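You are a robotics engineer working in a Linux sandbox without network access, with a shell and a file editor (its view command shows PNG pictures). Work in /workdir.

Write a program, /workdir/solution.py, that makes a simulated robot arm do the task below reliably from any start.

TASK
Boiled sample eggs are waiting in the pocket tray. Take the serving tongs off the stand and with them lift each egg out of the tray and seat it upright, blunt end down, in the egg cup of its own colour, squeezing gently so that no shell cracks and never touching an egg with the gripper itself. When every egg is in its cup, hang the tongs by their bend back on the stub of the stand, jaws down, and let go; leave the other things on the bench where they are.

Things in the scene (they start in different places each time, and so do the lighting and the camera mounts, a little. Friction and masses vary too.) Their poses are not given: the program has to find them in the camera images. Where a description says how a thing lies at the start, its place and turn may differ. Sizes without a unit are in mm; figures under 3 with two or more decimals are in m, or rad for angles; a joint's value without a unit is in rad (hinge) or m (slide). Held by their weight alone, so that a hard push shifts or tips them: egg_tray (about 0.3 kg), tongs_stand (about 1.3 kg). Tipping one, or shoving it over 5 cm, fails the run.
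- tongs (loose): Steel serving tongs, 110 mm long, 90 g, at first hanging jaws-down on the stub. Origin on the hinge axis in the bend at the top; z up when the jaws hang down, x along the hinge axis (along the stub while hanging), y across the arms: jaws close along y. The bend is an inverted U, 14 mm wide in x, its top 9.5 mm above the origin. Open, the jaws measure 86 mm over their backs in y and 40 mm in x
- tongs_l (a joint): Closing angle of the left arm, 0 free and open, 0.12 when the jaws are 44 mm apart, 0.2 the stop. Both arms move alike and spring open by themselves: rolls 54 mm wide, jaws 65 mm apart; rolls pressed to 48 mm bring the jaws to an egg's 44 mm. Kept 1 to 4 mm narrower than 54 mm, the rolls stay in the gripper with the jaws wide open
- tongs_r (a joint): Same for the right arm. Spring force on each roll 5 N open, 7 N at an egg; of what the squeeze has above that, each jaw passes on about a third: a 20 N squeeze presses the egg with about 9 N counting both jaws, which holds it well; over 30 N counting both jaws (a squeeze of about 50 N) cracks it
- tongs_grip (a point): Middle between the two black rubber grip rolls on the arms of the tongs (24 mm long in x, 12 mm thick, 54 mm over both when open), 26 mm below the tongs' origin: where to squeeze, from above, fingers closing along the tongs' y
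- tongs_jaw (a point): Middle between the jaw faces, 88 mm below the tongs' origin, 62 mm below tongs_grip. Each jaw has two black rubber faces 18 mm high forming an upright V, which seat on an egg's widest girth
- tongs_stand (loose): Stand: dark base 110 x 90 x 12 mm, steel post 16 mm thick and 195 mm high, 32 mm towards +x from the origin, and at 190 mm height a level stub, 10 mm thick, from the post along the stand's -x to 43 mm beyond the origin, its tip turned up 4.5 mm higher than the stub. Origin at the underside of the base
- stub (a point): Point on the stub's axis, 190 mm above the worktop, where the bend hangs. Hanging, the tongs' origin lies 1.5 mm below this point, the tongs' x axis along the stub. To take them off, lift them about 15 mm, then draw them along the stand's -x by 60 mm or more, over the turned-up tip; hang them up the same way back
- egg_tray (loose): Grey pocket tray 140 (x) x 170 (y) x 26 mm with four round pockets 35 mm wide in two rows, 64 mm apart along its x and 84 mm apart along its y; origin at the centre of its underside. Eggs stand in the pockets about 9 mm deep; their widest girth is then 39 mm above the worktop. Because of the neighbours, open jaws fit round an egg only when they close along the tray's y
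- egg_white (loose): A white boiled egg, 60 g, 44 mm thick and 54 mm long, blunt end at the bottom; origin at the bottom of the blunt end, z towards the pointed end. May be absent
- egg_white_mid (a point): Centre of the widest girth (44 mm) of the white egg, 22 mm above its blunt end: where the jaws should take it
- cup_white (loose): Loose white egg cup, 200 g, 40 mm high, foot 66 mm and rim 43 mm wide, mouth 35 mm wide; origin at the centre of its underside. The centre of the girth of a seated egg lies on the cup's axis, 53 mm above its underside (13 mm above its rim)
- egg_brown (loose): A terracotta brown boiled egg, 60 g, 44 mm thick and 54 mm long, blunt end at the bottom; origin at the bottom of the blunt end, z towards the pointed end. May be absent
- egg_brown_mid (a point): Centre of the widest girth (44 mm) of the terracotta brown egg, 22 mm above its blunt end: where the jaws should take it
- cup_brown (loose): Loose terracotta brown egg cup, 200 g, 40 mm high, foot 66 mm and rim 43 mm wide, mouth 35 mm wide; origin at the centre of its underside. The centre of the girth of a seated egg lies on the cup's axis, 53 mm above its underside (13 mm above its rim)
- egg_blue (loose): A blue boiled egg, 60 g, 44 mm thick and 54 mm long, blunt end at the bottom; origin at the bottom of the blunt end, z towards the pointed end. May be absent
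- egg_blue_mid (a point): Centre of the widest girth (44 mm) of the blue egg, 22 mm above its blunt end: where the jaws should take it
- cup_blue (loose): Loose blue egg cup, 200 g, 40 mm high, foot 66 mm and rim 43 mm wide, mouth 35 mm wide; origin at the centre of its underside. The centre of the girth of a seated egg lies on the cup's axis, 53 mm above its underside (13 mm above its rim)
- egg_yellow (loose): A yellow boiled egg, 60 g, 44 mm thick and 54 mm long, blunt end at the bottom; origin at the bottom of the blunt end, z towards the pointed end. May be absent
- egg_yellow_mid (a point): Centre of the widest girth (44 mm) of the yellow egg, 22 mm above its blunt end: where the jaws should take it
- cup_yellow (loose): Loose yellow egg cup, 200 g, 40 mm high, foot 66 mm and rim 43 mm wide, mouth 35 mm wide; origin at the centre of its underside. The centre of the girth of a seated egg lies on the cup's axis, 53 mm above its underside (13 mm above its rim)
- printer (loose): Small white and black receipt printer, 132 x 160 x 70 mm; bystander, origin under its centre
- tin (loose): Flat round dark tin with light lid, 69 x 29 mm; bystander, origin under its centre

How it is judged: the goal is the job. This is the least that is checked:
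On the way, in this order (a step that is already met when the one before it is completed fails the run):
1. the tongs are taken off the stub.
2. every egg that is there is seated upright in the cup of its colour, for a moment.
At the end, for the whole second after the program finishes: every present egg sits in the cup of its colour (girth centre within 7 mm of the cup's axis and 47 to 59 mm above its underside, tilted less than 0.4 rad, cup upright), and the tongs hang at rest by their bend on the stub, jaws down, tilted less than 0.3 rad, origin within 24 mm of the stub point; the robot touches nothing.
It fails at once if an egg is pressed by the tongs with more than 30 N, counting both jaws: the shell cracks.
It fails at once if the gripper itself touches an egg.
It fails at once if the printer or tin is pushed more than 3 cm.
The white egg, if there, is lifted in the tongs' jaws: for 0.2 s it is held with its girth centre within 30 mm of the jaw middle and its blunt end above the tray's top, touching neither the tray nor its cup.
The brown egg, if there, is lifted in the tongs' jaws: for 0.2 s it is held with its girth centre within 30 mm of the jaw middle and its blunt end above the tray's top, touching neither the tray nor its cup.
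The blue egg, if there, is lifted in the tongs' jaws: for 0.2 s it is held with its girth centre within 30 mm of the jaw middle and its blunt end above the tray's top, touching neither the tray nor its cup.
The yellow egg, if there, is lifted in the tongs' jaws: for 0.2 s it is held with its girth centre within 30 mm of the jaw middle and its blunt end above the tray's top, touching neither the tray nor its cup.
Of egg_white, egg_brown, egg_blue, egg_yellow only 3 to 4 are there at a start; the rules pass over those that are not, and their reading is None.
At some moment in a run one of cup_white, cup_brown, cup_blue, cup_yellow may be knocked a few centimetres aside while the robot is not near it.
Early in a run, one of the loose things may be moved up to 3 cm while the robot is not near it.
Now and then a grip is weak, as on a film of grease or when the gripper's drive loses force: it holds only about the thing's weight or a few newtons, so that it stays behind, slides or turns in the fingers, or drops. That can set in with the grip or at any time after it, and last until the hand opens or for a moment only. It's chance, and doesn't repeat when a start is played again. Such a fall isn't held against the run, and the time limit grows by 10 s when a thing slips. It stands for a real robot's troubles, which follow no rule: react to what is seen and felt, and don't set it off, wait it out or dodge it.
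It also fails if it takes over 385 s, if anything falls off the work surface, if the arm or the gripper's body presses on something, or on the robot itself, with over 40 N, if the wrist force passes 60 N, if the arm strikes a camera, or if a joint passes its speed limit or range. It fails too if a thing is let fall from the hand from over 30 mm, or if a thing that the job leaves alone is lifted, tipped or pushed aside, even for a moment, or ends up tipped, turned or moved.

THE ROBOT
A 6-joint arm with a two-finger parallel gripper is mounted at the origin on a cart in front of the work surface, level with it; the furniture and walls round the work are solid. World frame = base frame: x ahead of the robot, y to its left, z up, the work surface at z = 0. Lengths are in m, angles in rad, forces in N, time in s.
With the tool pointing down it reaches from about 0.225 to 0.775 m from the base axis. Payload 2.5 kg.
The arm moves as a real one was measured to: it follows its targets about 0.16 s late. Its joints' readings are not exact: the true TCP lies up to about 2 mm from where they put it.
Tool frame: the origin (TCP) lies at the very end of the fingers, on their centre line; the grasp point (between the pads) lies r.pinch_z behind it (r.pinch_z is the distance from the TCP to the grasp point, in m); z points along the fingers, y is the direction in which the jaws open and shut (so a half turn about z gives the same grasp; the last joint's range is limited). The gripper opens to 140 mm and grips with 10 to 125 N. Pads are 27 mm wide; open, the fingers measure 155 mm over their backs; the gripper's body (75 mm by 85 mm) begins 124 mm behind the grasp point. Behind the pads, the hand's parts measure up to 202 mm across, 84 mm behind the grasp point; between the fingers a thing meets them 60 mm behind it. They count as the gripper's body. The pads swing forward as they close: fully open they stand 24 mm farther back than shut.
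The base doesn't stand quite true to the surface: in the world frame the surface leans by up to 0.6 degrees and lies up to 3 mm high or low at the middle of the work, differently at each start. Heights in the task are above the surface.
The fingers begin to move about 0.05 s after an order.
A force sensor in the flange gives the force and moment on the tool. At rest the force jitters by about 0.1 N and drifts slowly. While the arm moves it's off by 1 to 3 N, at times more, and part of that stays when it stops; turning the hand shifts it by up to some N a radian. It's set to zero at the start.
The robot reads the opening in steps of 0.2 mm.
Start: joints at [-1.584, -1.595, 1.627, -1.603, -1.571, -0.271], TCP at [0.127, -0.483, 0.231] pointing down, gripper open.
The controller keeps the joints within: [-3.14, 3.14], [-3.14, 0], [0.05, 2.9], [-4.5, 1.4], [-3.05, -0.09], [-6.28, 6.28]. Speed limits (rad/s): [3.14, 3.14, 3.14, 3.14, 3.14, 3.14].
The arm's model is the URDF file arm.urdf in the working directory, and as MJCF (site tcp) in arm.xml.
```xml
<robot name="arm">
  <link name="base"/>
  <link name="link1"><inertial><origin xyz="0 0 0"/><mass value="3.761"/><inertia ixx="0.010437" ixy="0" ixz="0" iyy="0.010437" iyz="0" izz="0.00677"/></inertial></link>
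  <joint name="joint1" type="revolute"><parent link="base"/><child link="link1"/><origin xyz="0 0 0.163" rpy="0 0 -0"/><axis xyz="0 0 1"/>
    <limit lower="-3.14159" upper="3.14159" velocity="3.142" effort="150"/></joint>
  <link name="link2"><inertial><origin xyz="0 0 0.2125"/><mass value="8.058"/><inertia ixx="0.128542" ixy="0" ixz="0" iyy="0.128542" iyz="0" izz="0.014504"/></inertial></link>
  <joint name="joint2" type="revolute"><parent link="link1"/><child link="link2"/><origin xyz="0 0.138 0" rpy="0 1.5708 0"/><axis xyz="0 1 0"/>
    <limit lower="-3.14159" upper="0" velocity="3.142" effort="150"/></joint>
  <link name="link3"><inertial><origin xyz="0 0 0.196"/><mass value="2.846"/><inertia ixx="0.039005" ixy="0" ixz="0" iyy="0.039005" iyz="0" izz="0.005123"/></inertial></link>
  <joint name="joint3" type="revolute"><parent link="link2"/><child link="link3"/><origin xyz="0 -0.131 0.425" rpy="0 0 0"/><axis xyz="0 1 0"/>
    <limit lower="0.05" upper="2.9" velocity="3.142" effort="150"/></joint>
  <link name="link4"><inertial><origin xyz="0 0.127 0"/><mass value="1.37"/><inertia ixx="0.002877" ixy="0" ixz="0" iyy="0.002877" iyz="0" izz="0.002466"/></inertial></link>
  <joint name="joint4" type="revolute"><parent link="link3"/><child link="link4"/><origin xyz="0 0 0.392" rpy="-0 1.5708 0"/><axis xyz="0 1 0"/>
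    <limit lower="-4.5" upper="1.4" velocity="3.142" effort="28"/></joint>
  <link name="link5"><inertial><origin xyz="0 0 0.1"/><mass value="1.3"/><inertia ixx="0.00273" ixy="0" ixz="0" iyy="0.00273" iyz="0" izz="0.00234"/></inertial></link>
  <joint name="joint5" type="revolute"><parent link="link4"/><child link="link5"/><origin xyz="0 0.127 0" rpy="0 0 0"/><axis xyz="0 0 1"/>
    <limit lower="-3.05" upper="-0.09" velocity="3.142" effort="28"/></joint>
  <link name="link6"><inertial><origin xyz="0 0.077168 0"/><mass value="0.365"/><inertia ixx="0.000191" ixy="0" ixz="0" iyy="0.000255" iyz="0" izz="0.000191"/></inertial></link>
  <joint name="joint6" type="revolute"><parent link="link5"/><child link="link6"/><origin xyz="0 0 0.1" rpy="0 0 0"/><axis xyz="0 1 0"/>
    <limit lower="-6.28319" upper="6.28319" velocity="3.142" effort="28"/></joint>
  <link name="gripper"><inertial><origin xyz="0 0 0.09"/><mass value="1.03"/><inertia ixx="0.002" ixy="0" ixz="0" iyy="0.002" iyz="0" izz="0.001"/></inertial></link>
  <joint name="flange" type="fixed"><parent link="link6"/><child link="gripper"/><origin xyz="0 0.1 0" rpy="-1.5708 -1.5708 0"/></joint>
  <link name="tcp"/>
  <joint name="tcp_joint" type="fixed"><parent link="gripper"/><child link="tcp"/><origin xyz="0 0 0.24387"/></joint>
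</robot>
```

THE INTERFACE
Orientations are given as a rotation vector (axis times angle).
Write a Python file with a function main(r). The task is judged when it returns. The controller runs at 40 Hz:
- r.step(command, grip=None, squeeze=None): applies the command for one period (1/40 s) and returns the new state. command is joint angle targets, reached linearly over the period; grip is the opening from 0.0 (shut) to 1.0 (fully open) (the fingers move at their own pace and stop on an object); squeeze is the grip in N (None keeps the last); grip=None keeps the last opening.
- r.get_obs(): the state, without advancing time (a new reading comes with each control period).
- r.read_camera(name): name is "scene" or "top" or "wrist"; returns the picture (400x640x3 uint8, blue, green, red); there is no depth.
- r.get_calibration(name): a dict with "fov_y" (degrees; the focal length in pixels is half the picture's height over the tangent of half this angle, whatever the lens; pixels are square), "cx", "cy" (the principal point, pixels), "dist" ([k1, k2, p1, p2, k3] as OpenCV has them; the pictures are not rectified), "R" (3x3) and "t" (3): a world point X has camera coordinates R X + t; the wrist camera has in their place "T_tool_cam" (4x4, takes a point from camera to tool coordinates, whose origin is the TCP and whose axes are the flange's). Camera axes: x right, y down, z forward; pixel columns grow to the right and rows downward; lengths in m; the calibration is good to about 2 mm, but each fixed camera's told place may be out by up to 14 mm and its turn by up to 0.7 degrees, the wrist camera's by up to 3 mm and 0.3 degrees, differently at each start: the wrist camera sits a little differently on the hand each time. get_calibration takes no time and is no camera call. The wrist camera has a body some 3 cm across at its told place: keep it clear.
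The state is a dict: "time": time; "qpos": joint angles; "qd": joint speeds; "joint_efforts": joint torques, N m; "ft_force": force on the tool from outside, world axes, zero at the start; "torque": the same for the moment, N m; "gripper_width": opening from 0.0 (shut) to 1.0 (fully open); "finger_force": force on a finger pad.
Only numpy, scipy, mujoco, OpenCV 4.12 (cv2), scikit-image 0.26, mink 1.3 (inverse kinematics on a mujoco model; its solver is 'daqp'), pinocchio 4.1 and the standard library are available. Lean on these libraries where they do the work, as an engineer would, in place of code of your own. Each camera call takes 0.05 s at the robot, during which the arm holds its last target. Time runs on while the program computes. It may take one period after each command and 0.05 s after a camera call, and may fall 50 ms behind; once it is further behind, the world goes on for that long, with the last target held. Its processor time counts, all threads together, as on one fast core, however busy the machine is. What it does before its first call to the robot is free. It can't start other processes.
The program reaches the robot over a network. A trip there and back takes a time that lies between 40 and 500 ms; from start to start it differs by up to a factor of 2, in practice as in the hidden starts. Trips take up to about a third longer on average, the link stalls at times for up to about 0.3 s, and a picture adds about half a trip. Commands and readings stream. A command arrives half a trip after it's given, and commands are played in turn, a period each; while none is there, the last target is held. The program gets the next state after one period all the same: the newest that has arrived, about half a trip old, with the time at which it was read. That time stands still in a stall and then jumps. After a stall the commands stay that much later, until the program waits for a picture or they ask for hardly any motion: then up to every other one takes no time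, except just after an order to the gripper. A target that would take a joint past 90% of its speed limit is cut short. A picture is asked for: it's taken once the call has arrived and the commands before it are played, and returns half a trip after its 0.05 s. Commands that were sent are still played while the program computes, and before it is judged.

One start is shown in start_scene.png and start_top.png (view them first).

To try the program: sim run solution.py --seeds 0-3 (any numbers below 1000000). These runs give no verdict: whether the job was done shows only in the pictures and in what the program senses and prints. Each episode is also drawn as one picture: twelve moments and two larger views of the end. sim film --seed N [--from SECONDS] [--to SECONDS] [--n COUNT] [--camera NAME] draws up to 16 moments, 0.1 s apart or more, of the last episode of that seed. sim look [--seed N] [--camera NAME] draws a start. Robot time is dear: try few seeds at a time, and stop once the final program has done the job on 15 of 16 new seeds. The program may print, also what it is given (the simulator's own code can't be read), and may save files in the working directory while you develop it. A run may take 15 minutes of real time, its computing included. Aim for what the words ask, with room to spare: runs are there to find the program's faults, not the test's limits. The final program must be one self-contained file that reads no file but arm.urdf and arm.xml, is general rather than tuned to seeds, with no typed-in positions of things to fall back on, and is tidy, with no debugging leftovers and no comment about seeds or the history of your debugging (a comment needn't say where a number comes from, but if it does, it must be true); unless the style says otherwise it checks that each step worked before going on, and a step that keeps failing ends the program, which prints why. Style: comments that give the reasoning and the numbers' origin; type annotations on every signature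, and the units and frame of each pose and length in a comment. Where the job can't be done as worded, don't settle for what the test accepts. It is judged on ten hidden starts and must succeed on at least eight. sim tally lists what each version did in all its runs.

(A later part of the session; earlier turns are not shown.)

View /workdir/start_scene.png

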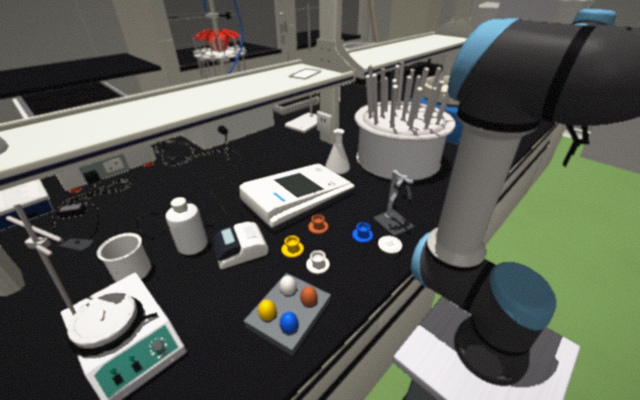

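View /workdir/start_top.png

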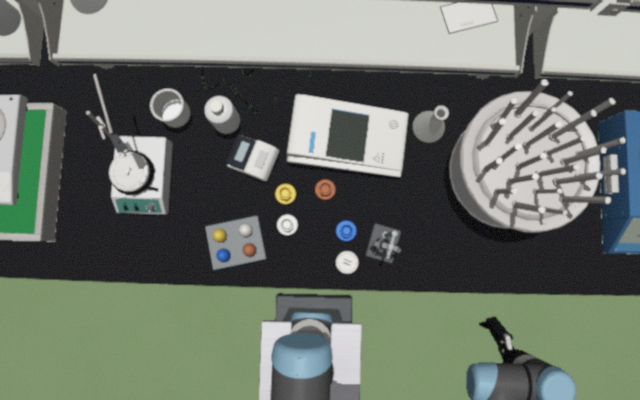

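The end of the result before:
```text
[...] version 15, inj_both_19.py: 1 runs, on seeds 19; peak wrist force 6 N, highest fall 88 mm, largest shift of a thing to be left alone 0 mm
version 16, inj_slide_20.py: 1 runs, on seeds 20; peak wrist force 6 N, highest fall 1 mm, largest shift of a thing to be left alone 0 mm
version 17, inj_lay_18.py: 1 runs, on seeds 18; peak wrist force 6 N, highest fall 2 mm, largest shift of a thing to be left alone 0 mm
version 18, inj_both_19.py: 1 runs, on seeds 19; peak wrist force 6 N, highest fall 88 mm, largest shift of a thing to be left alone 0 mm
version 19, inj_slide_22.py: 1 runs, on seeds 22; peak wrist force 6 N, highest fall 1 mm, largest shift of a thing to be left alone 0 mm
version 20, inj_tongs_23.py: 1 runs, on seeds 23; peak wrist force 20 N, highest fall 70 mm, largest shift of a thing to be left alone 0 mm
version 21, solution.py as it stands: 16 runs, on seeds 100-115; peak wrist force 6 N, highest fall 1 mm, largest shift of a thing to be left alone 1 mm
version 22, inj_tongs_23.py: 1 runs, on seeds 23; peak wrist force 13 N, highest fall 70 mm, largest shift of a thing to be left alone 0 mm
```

```bash
cd /workdir && cat > endm.py <<'E'
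import cv2, glob, numpy as np
for part,(a,b) in enumerate([(100,104),(104,108),(108,112),(112,116)]):
    rows=[]
    for s in range(a,b):
        f=sorted(glob.glob(f'pics/film_*_{s}.png'))[-1]
        im=cv2.imread(f)
        first=cv2.resize(im[40:225,30:260],(560,450),interpolation=cv2.INTER_CUBIC)
        last=cv2.resize(im[490:675,930:1160],(560,450),interpolation=cv2.INTER_CUBIC)
        row=np.hstack([im[675:1125],last])
        cv2.putText(row,str(s),(10,60),0,1.2,(0,0,255),3)
        rows.append(row)
    cv2.imwrite(f'end_{part}.png',np.vstack(rows))
E
python3 endm.py; sim tally --help 2>&1 | head; grep -n -i -E "DBG|seed|debug|TODO" solution.py; grep -n -E "open\(|import " solution.py; md5sum solution.py
```

View /workdir/end_0.png

View /workdir/end_1.png

View /workdir/end_2.png

View /workdir/end_3.png

```text
usage: sim tally [-h] [program]

positional arguments:
  program

options:
  -h, --help  show this help message and exit
16:from __future__ import annotations
18:import copy
19:import itertools
20:from dataclasses import dataclass, field, replace
21:from functools import partial
22:from typing import Any, Callable, Iterator, Sequence
24:import cv2
25:import mink
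26:import mujoco
27:import numpy as np
28:from scipy.optimize import least_squares
29:from scipy.spatial.transform import Rotation
30:from skimage.feature import peak_local_max
edf4089a91c6832646b13352d6a8e5d2  solution.py
```

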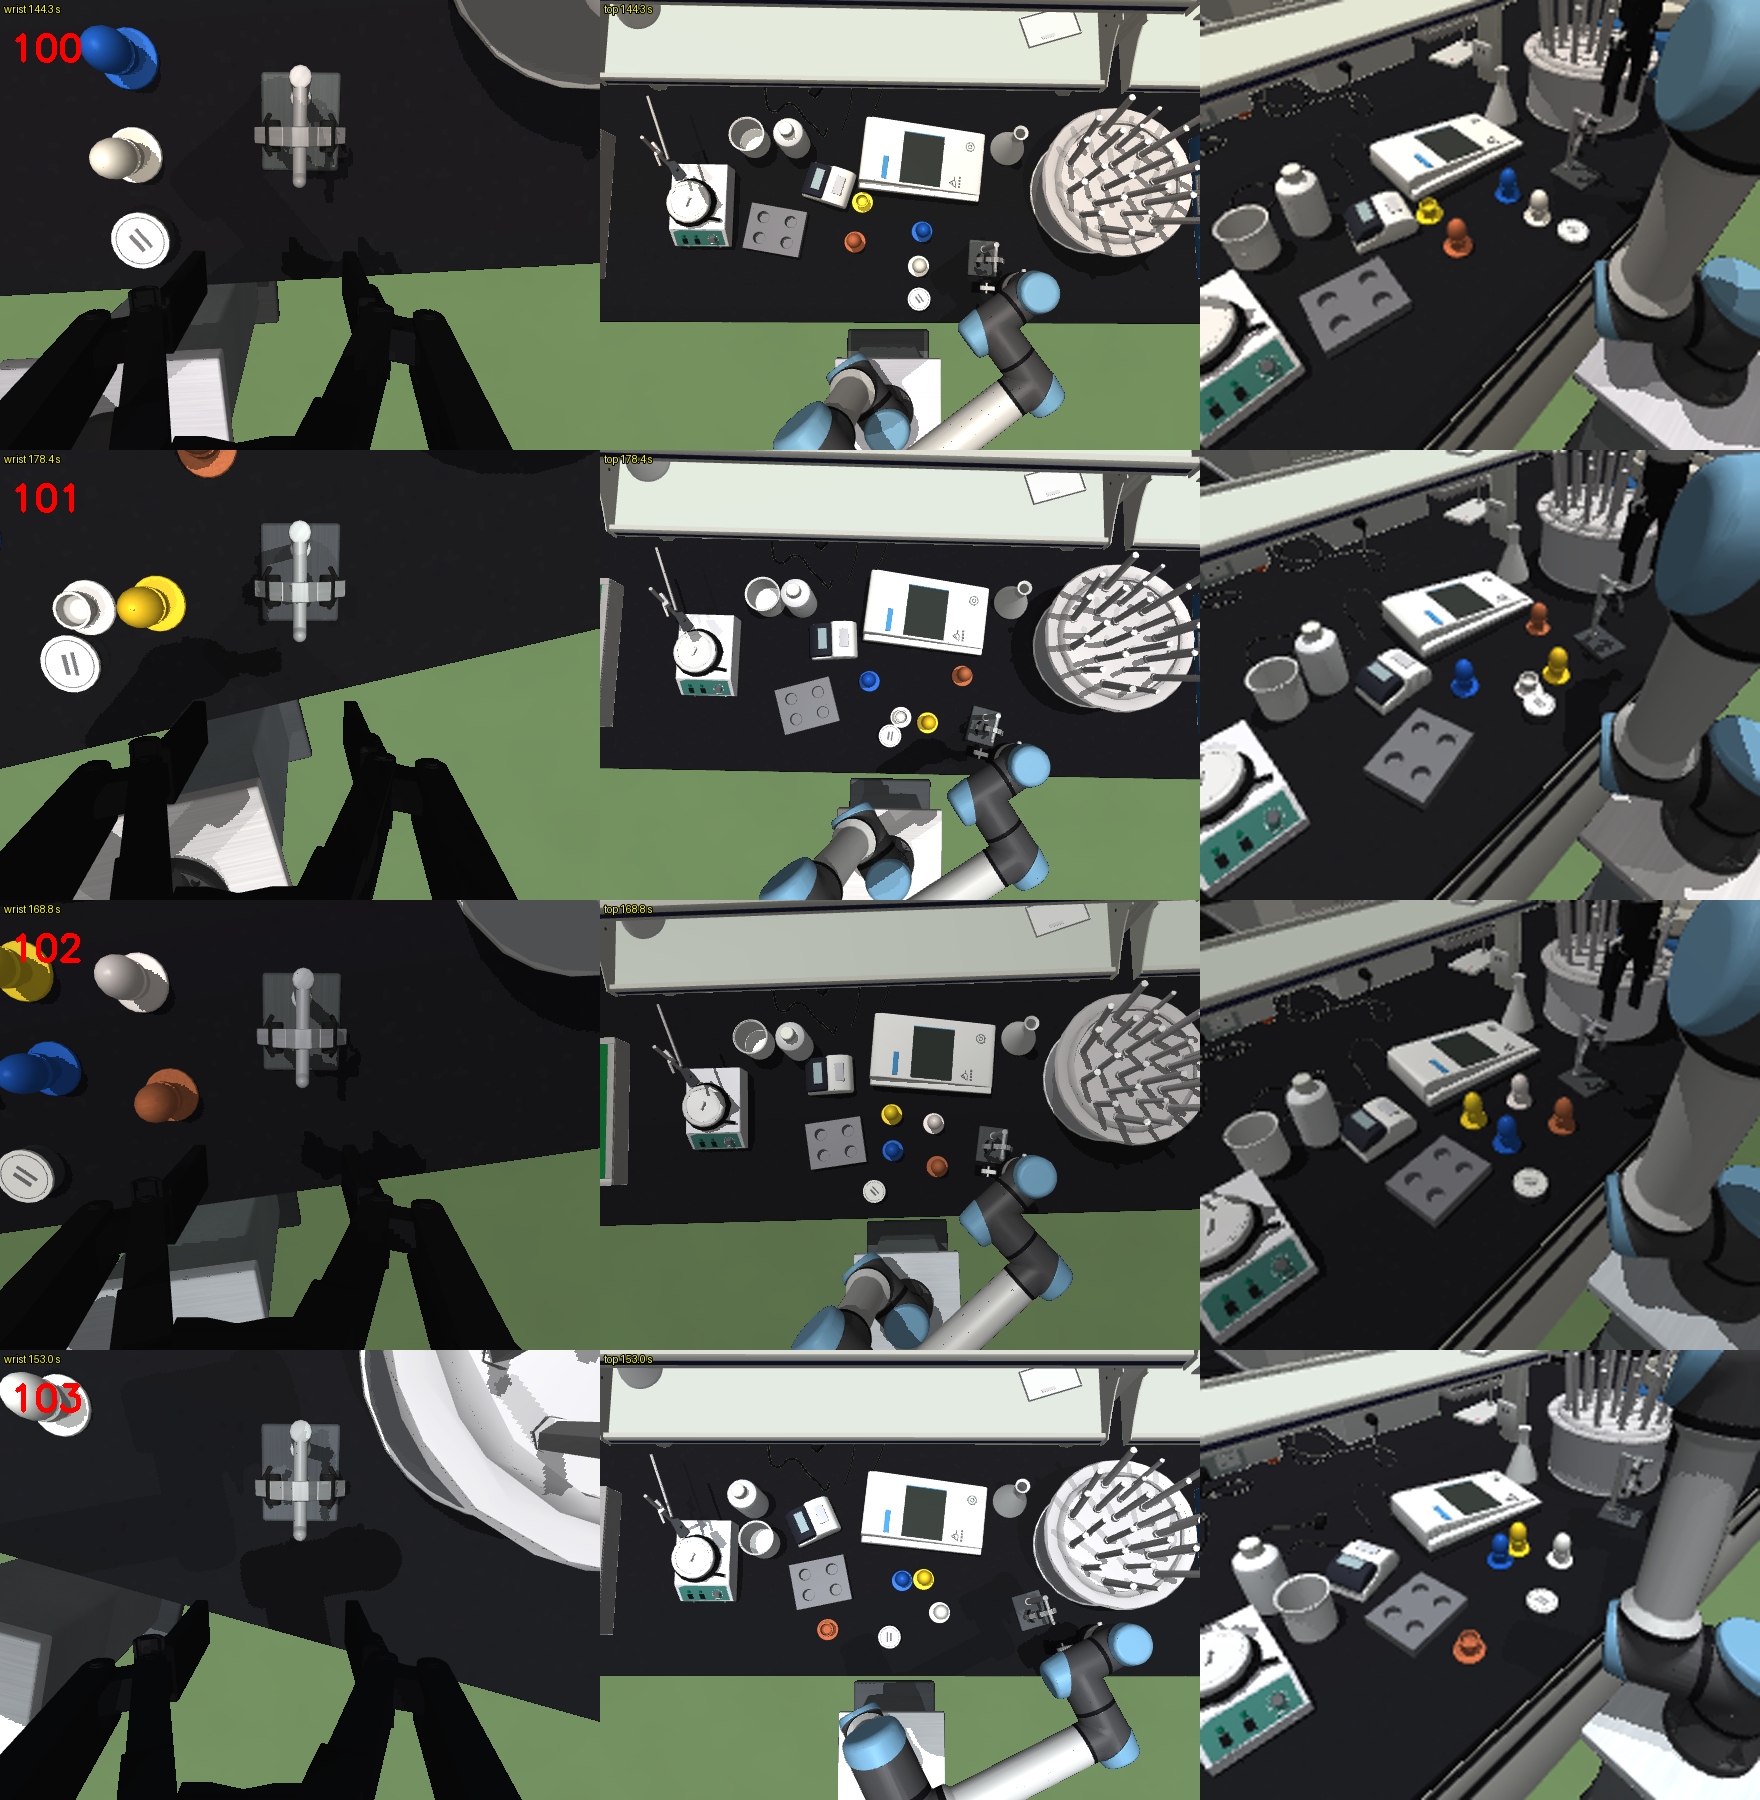

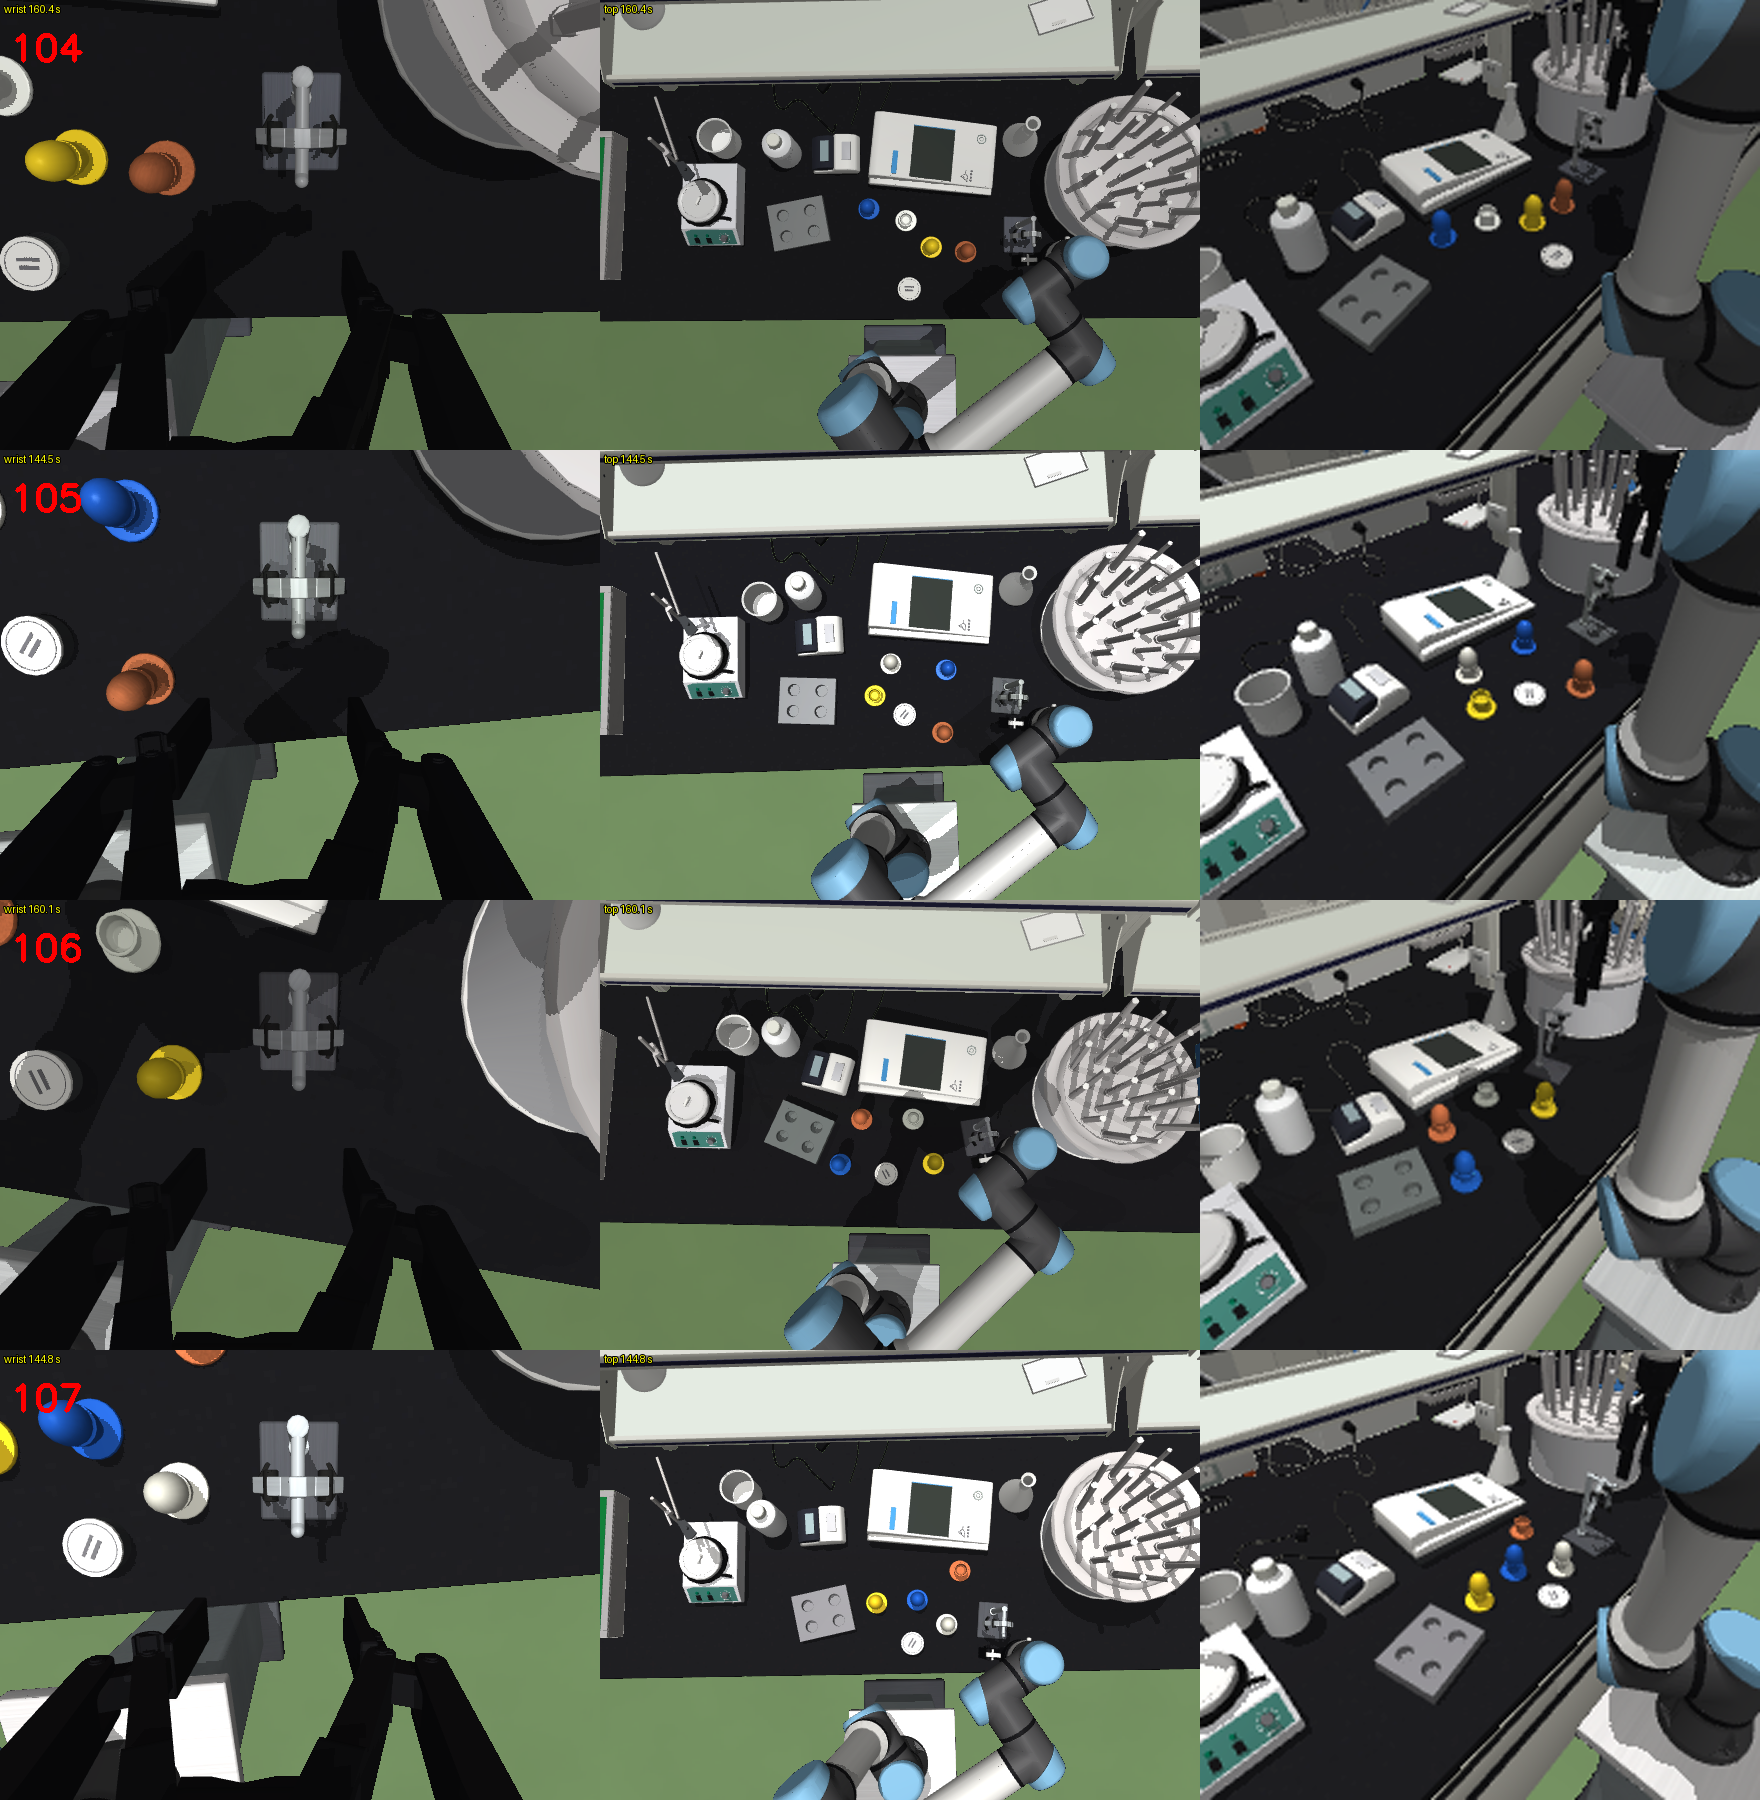

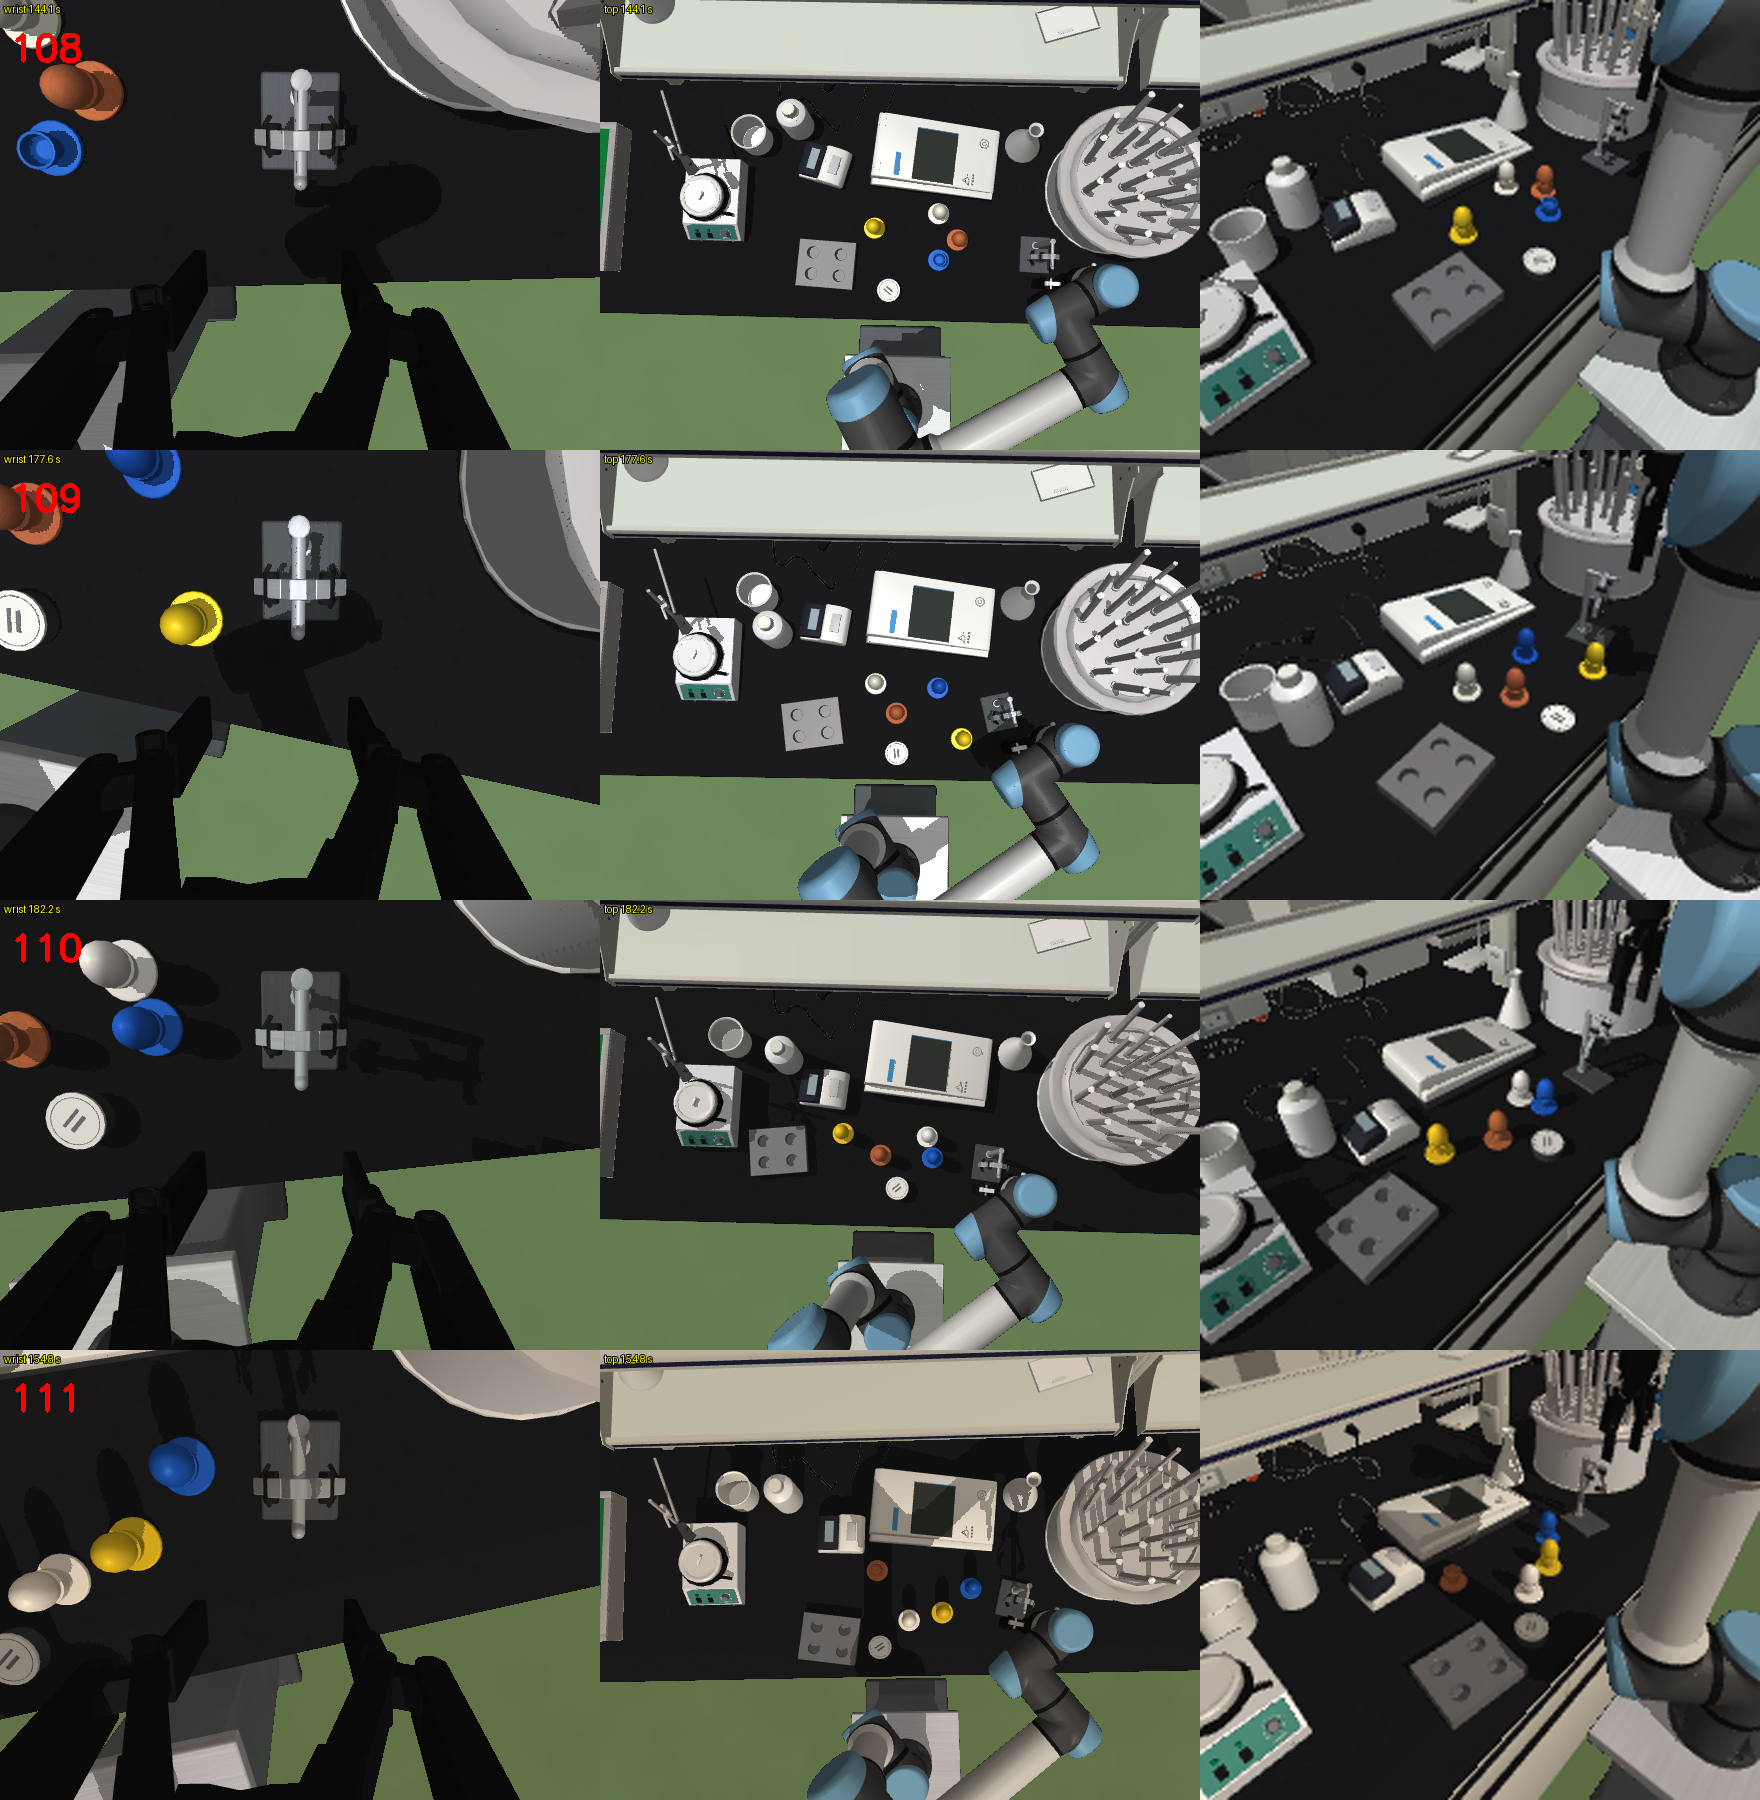

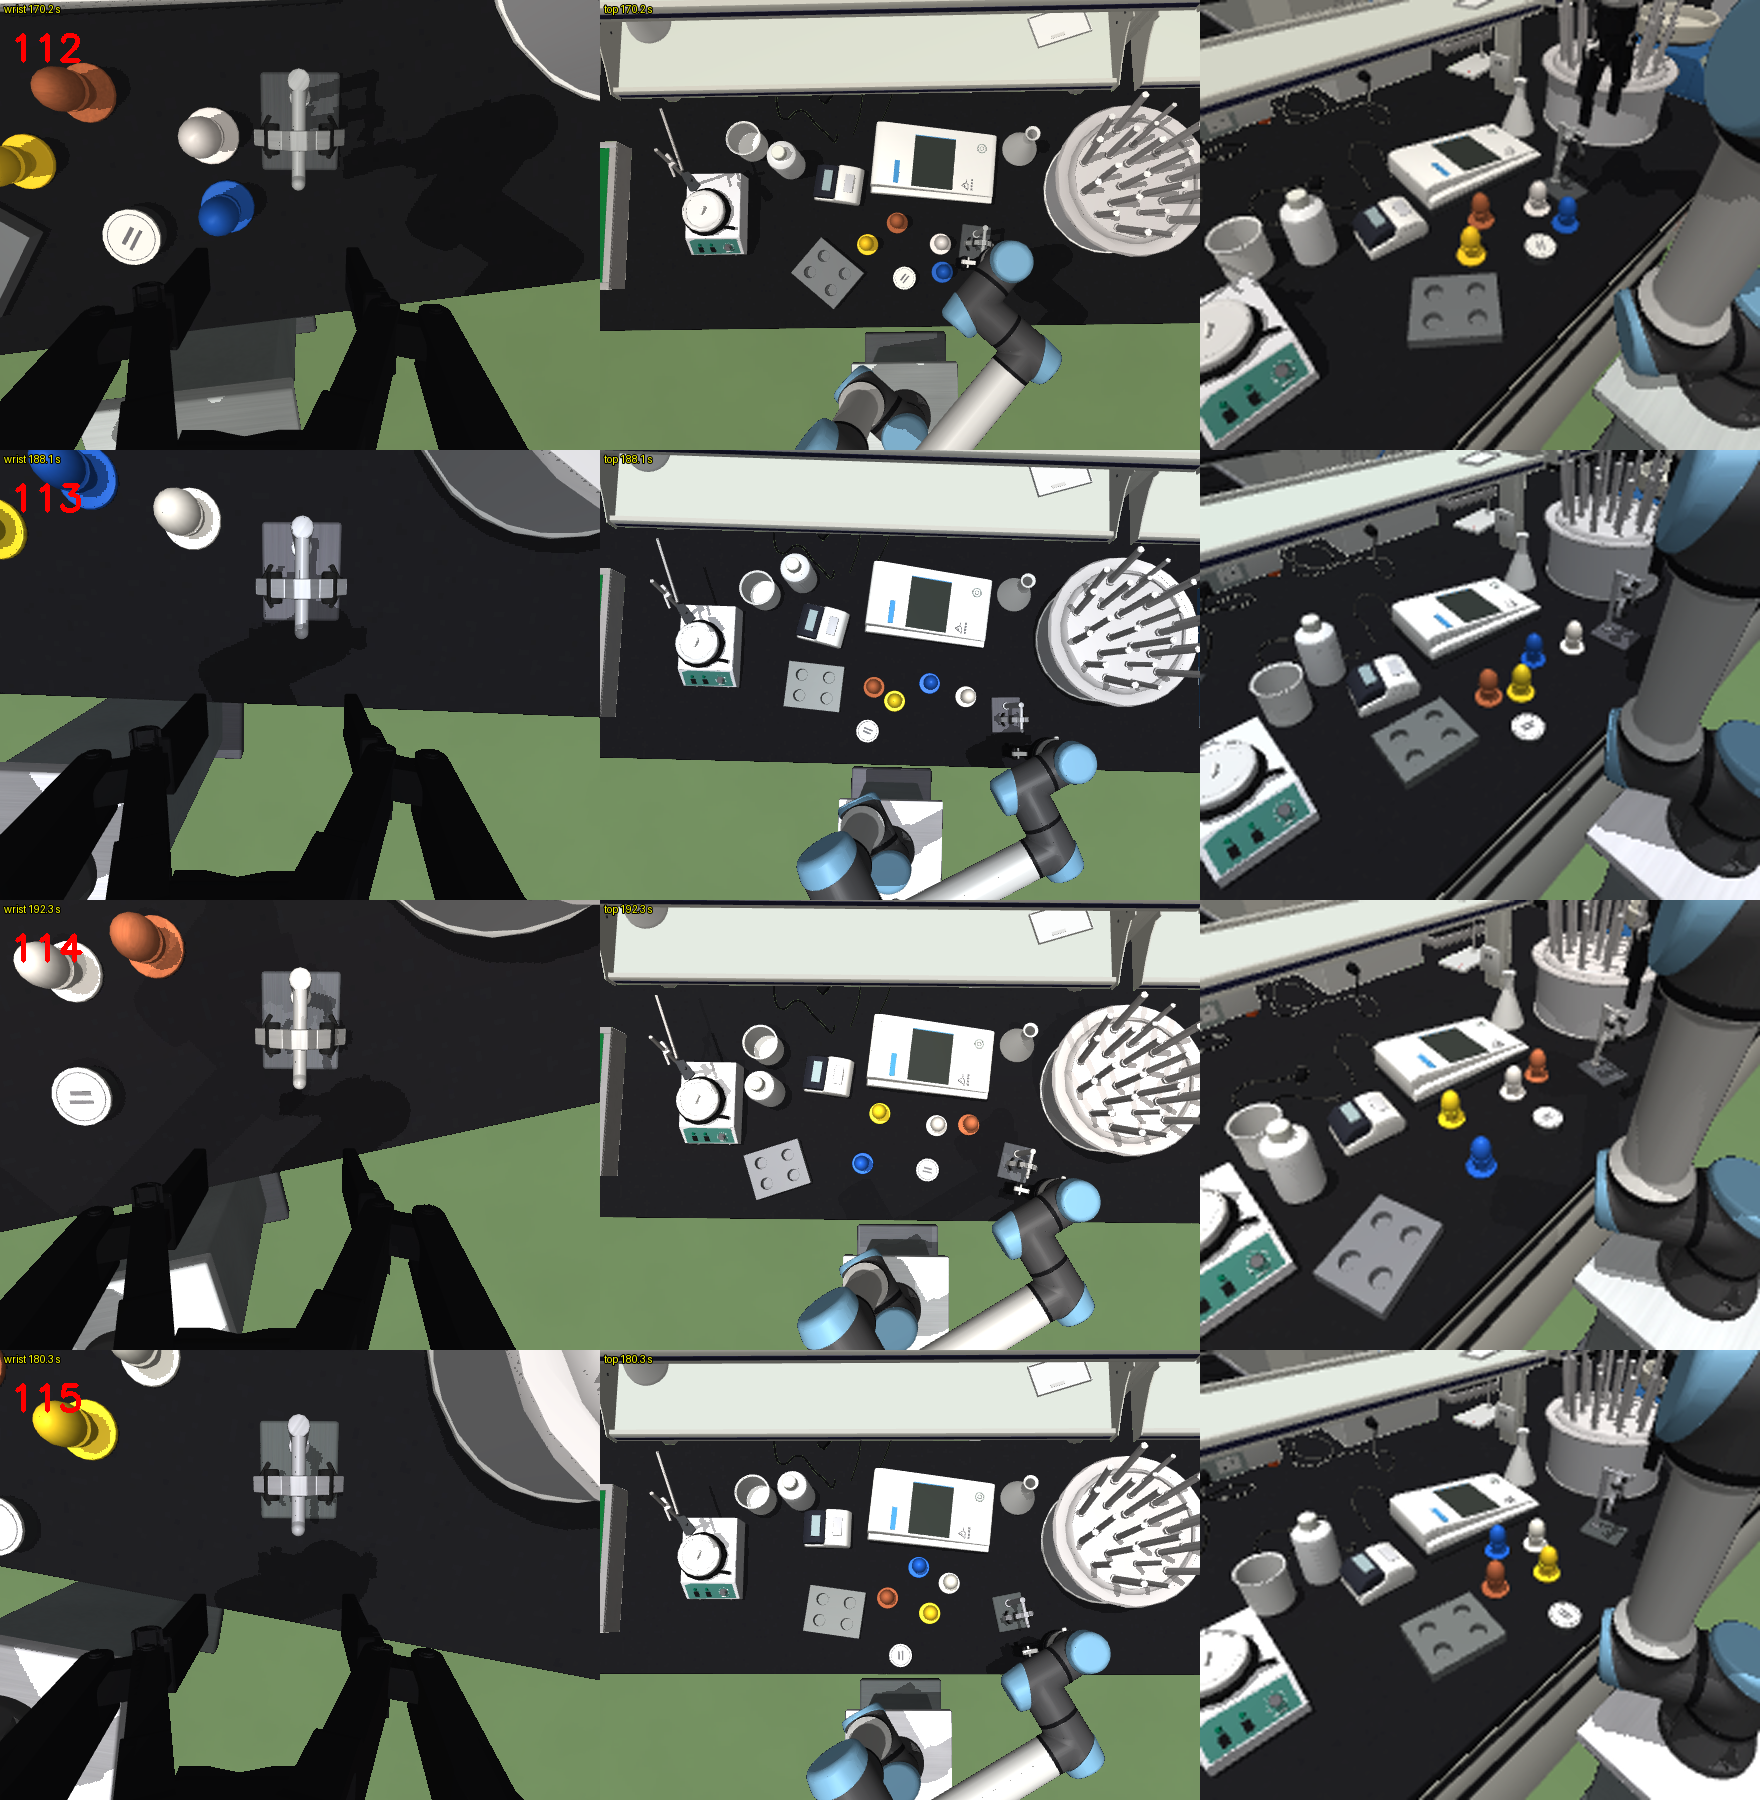

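```bash
cd /workdir && cat f1.txt f2.txt f3.txt f4.txt | grep -E "has moved|slip|drop|again" ; cat f[1-4].txt | grep -c "done:"; cat f[1-4].txt | grep -oE "tilted [0-9.]+" | sort | tail -1; cat f[1-4].txt | grep -oE "ran \([0-9.]+" | sort | sed -n '1p;$p'; sim tally solution.py | tail -4; python3 -m pyflakes solution.py; sed -n 1,15p solution.py
```

```text
      82.8 s  the blue cup has moved 45 mm
      61.4 s  the blue cup has moved 37 mm
      57.4 s  the brown cup has moved 48 mm
      57.5 s  the brown cup has moved 74 mm
      57.5 s  the brown cup has moved 37 mm
      87.8 s  the blue cup has moved 51 mm
     115.5 s  the white cup has moved 72 mm
     131.8 s  the white cup has moved 56 mm
     149.0 s  the white cup has moved 63 mm
     139.8 s  the white cup has moved 53 mm
16
tilted 0.13
ran (144.07
ran (192.27
version 19, inj_slide_22.py: 1 runs, on seeds 22; peak wrist force 6 N, highest fall 1 mm, largest shift of a thing to be left alone 0 mm
version 20, inj_tongs_23.py: 1 runs, on seeds 23; peak wrist force 20 N, highest fall 70 mm, largest shift of a thing to be left alone 0 mm
version 21, solution.py as it stands: 16 runs, on seeds 100-115; peak wrist force 6 N, highest fall 1 mm, largest shift of a thing to be left alone 1 mm
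version 22, inj_tongs_23.py: 1 runs, on seeds 23; peak wrist force 13 N, highest fall 70 mm, largest shift of a thing to be left alone 0 mm
"""Move boiled eggs from the pocket tray into their cups with the serving tongs.

Method: the top camera says roughly where things are. The wrist camera then
measures each thing, just before it is used, by fitting the outline of a small
3D model to the edges in the picture. The same fit follows the tongs in the hand.
If they slip they are hung up and gripped anew; what is dropped is searched for and picked up.

Units: m, rad, N and s, unless a comment says mm or px. A pose is a 4x4 matrix.
Frames, all with z up in normal use:
  world  the robot's base frame.
  hand   the tool frame turned half round its x: origin at the TCP, the fingers
         close along y, the wrist camera is on the +x side.
  grip   the tongs' axes, with the origin between the grip rolls.
  stand, tray, cup: as in the task. egg: origin at the centre of its girth.
"""
```

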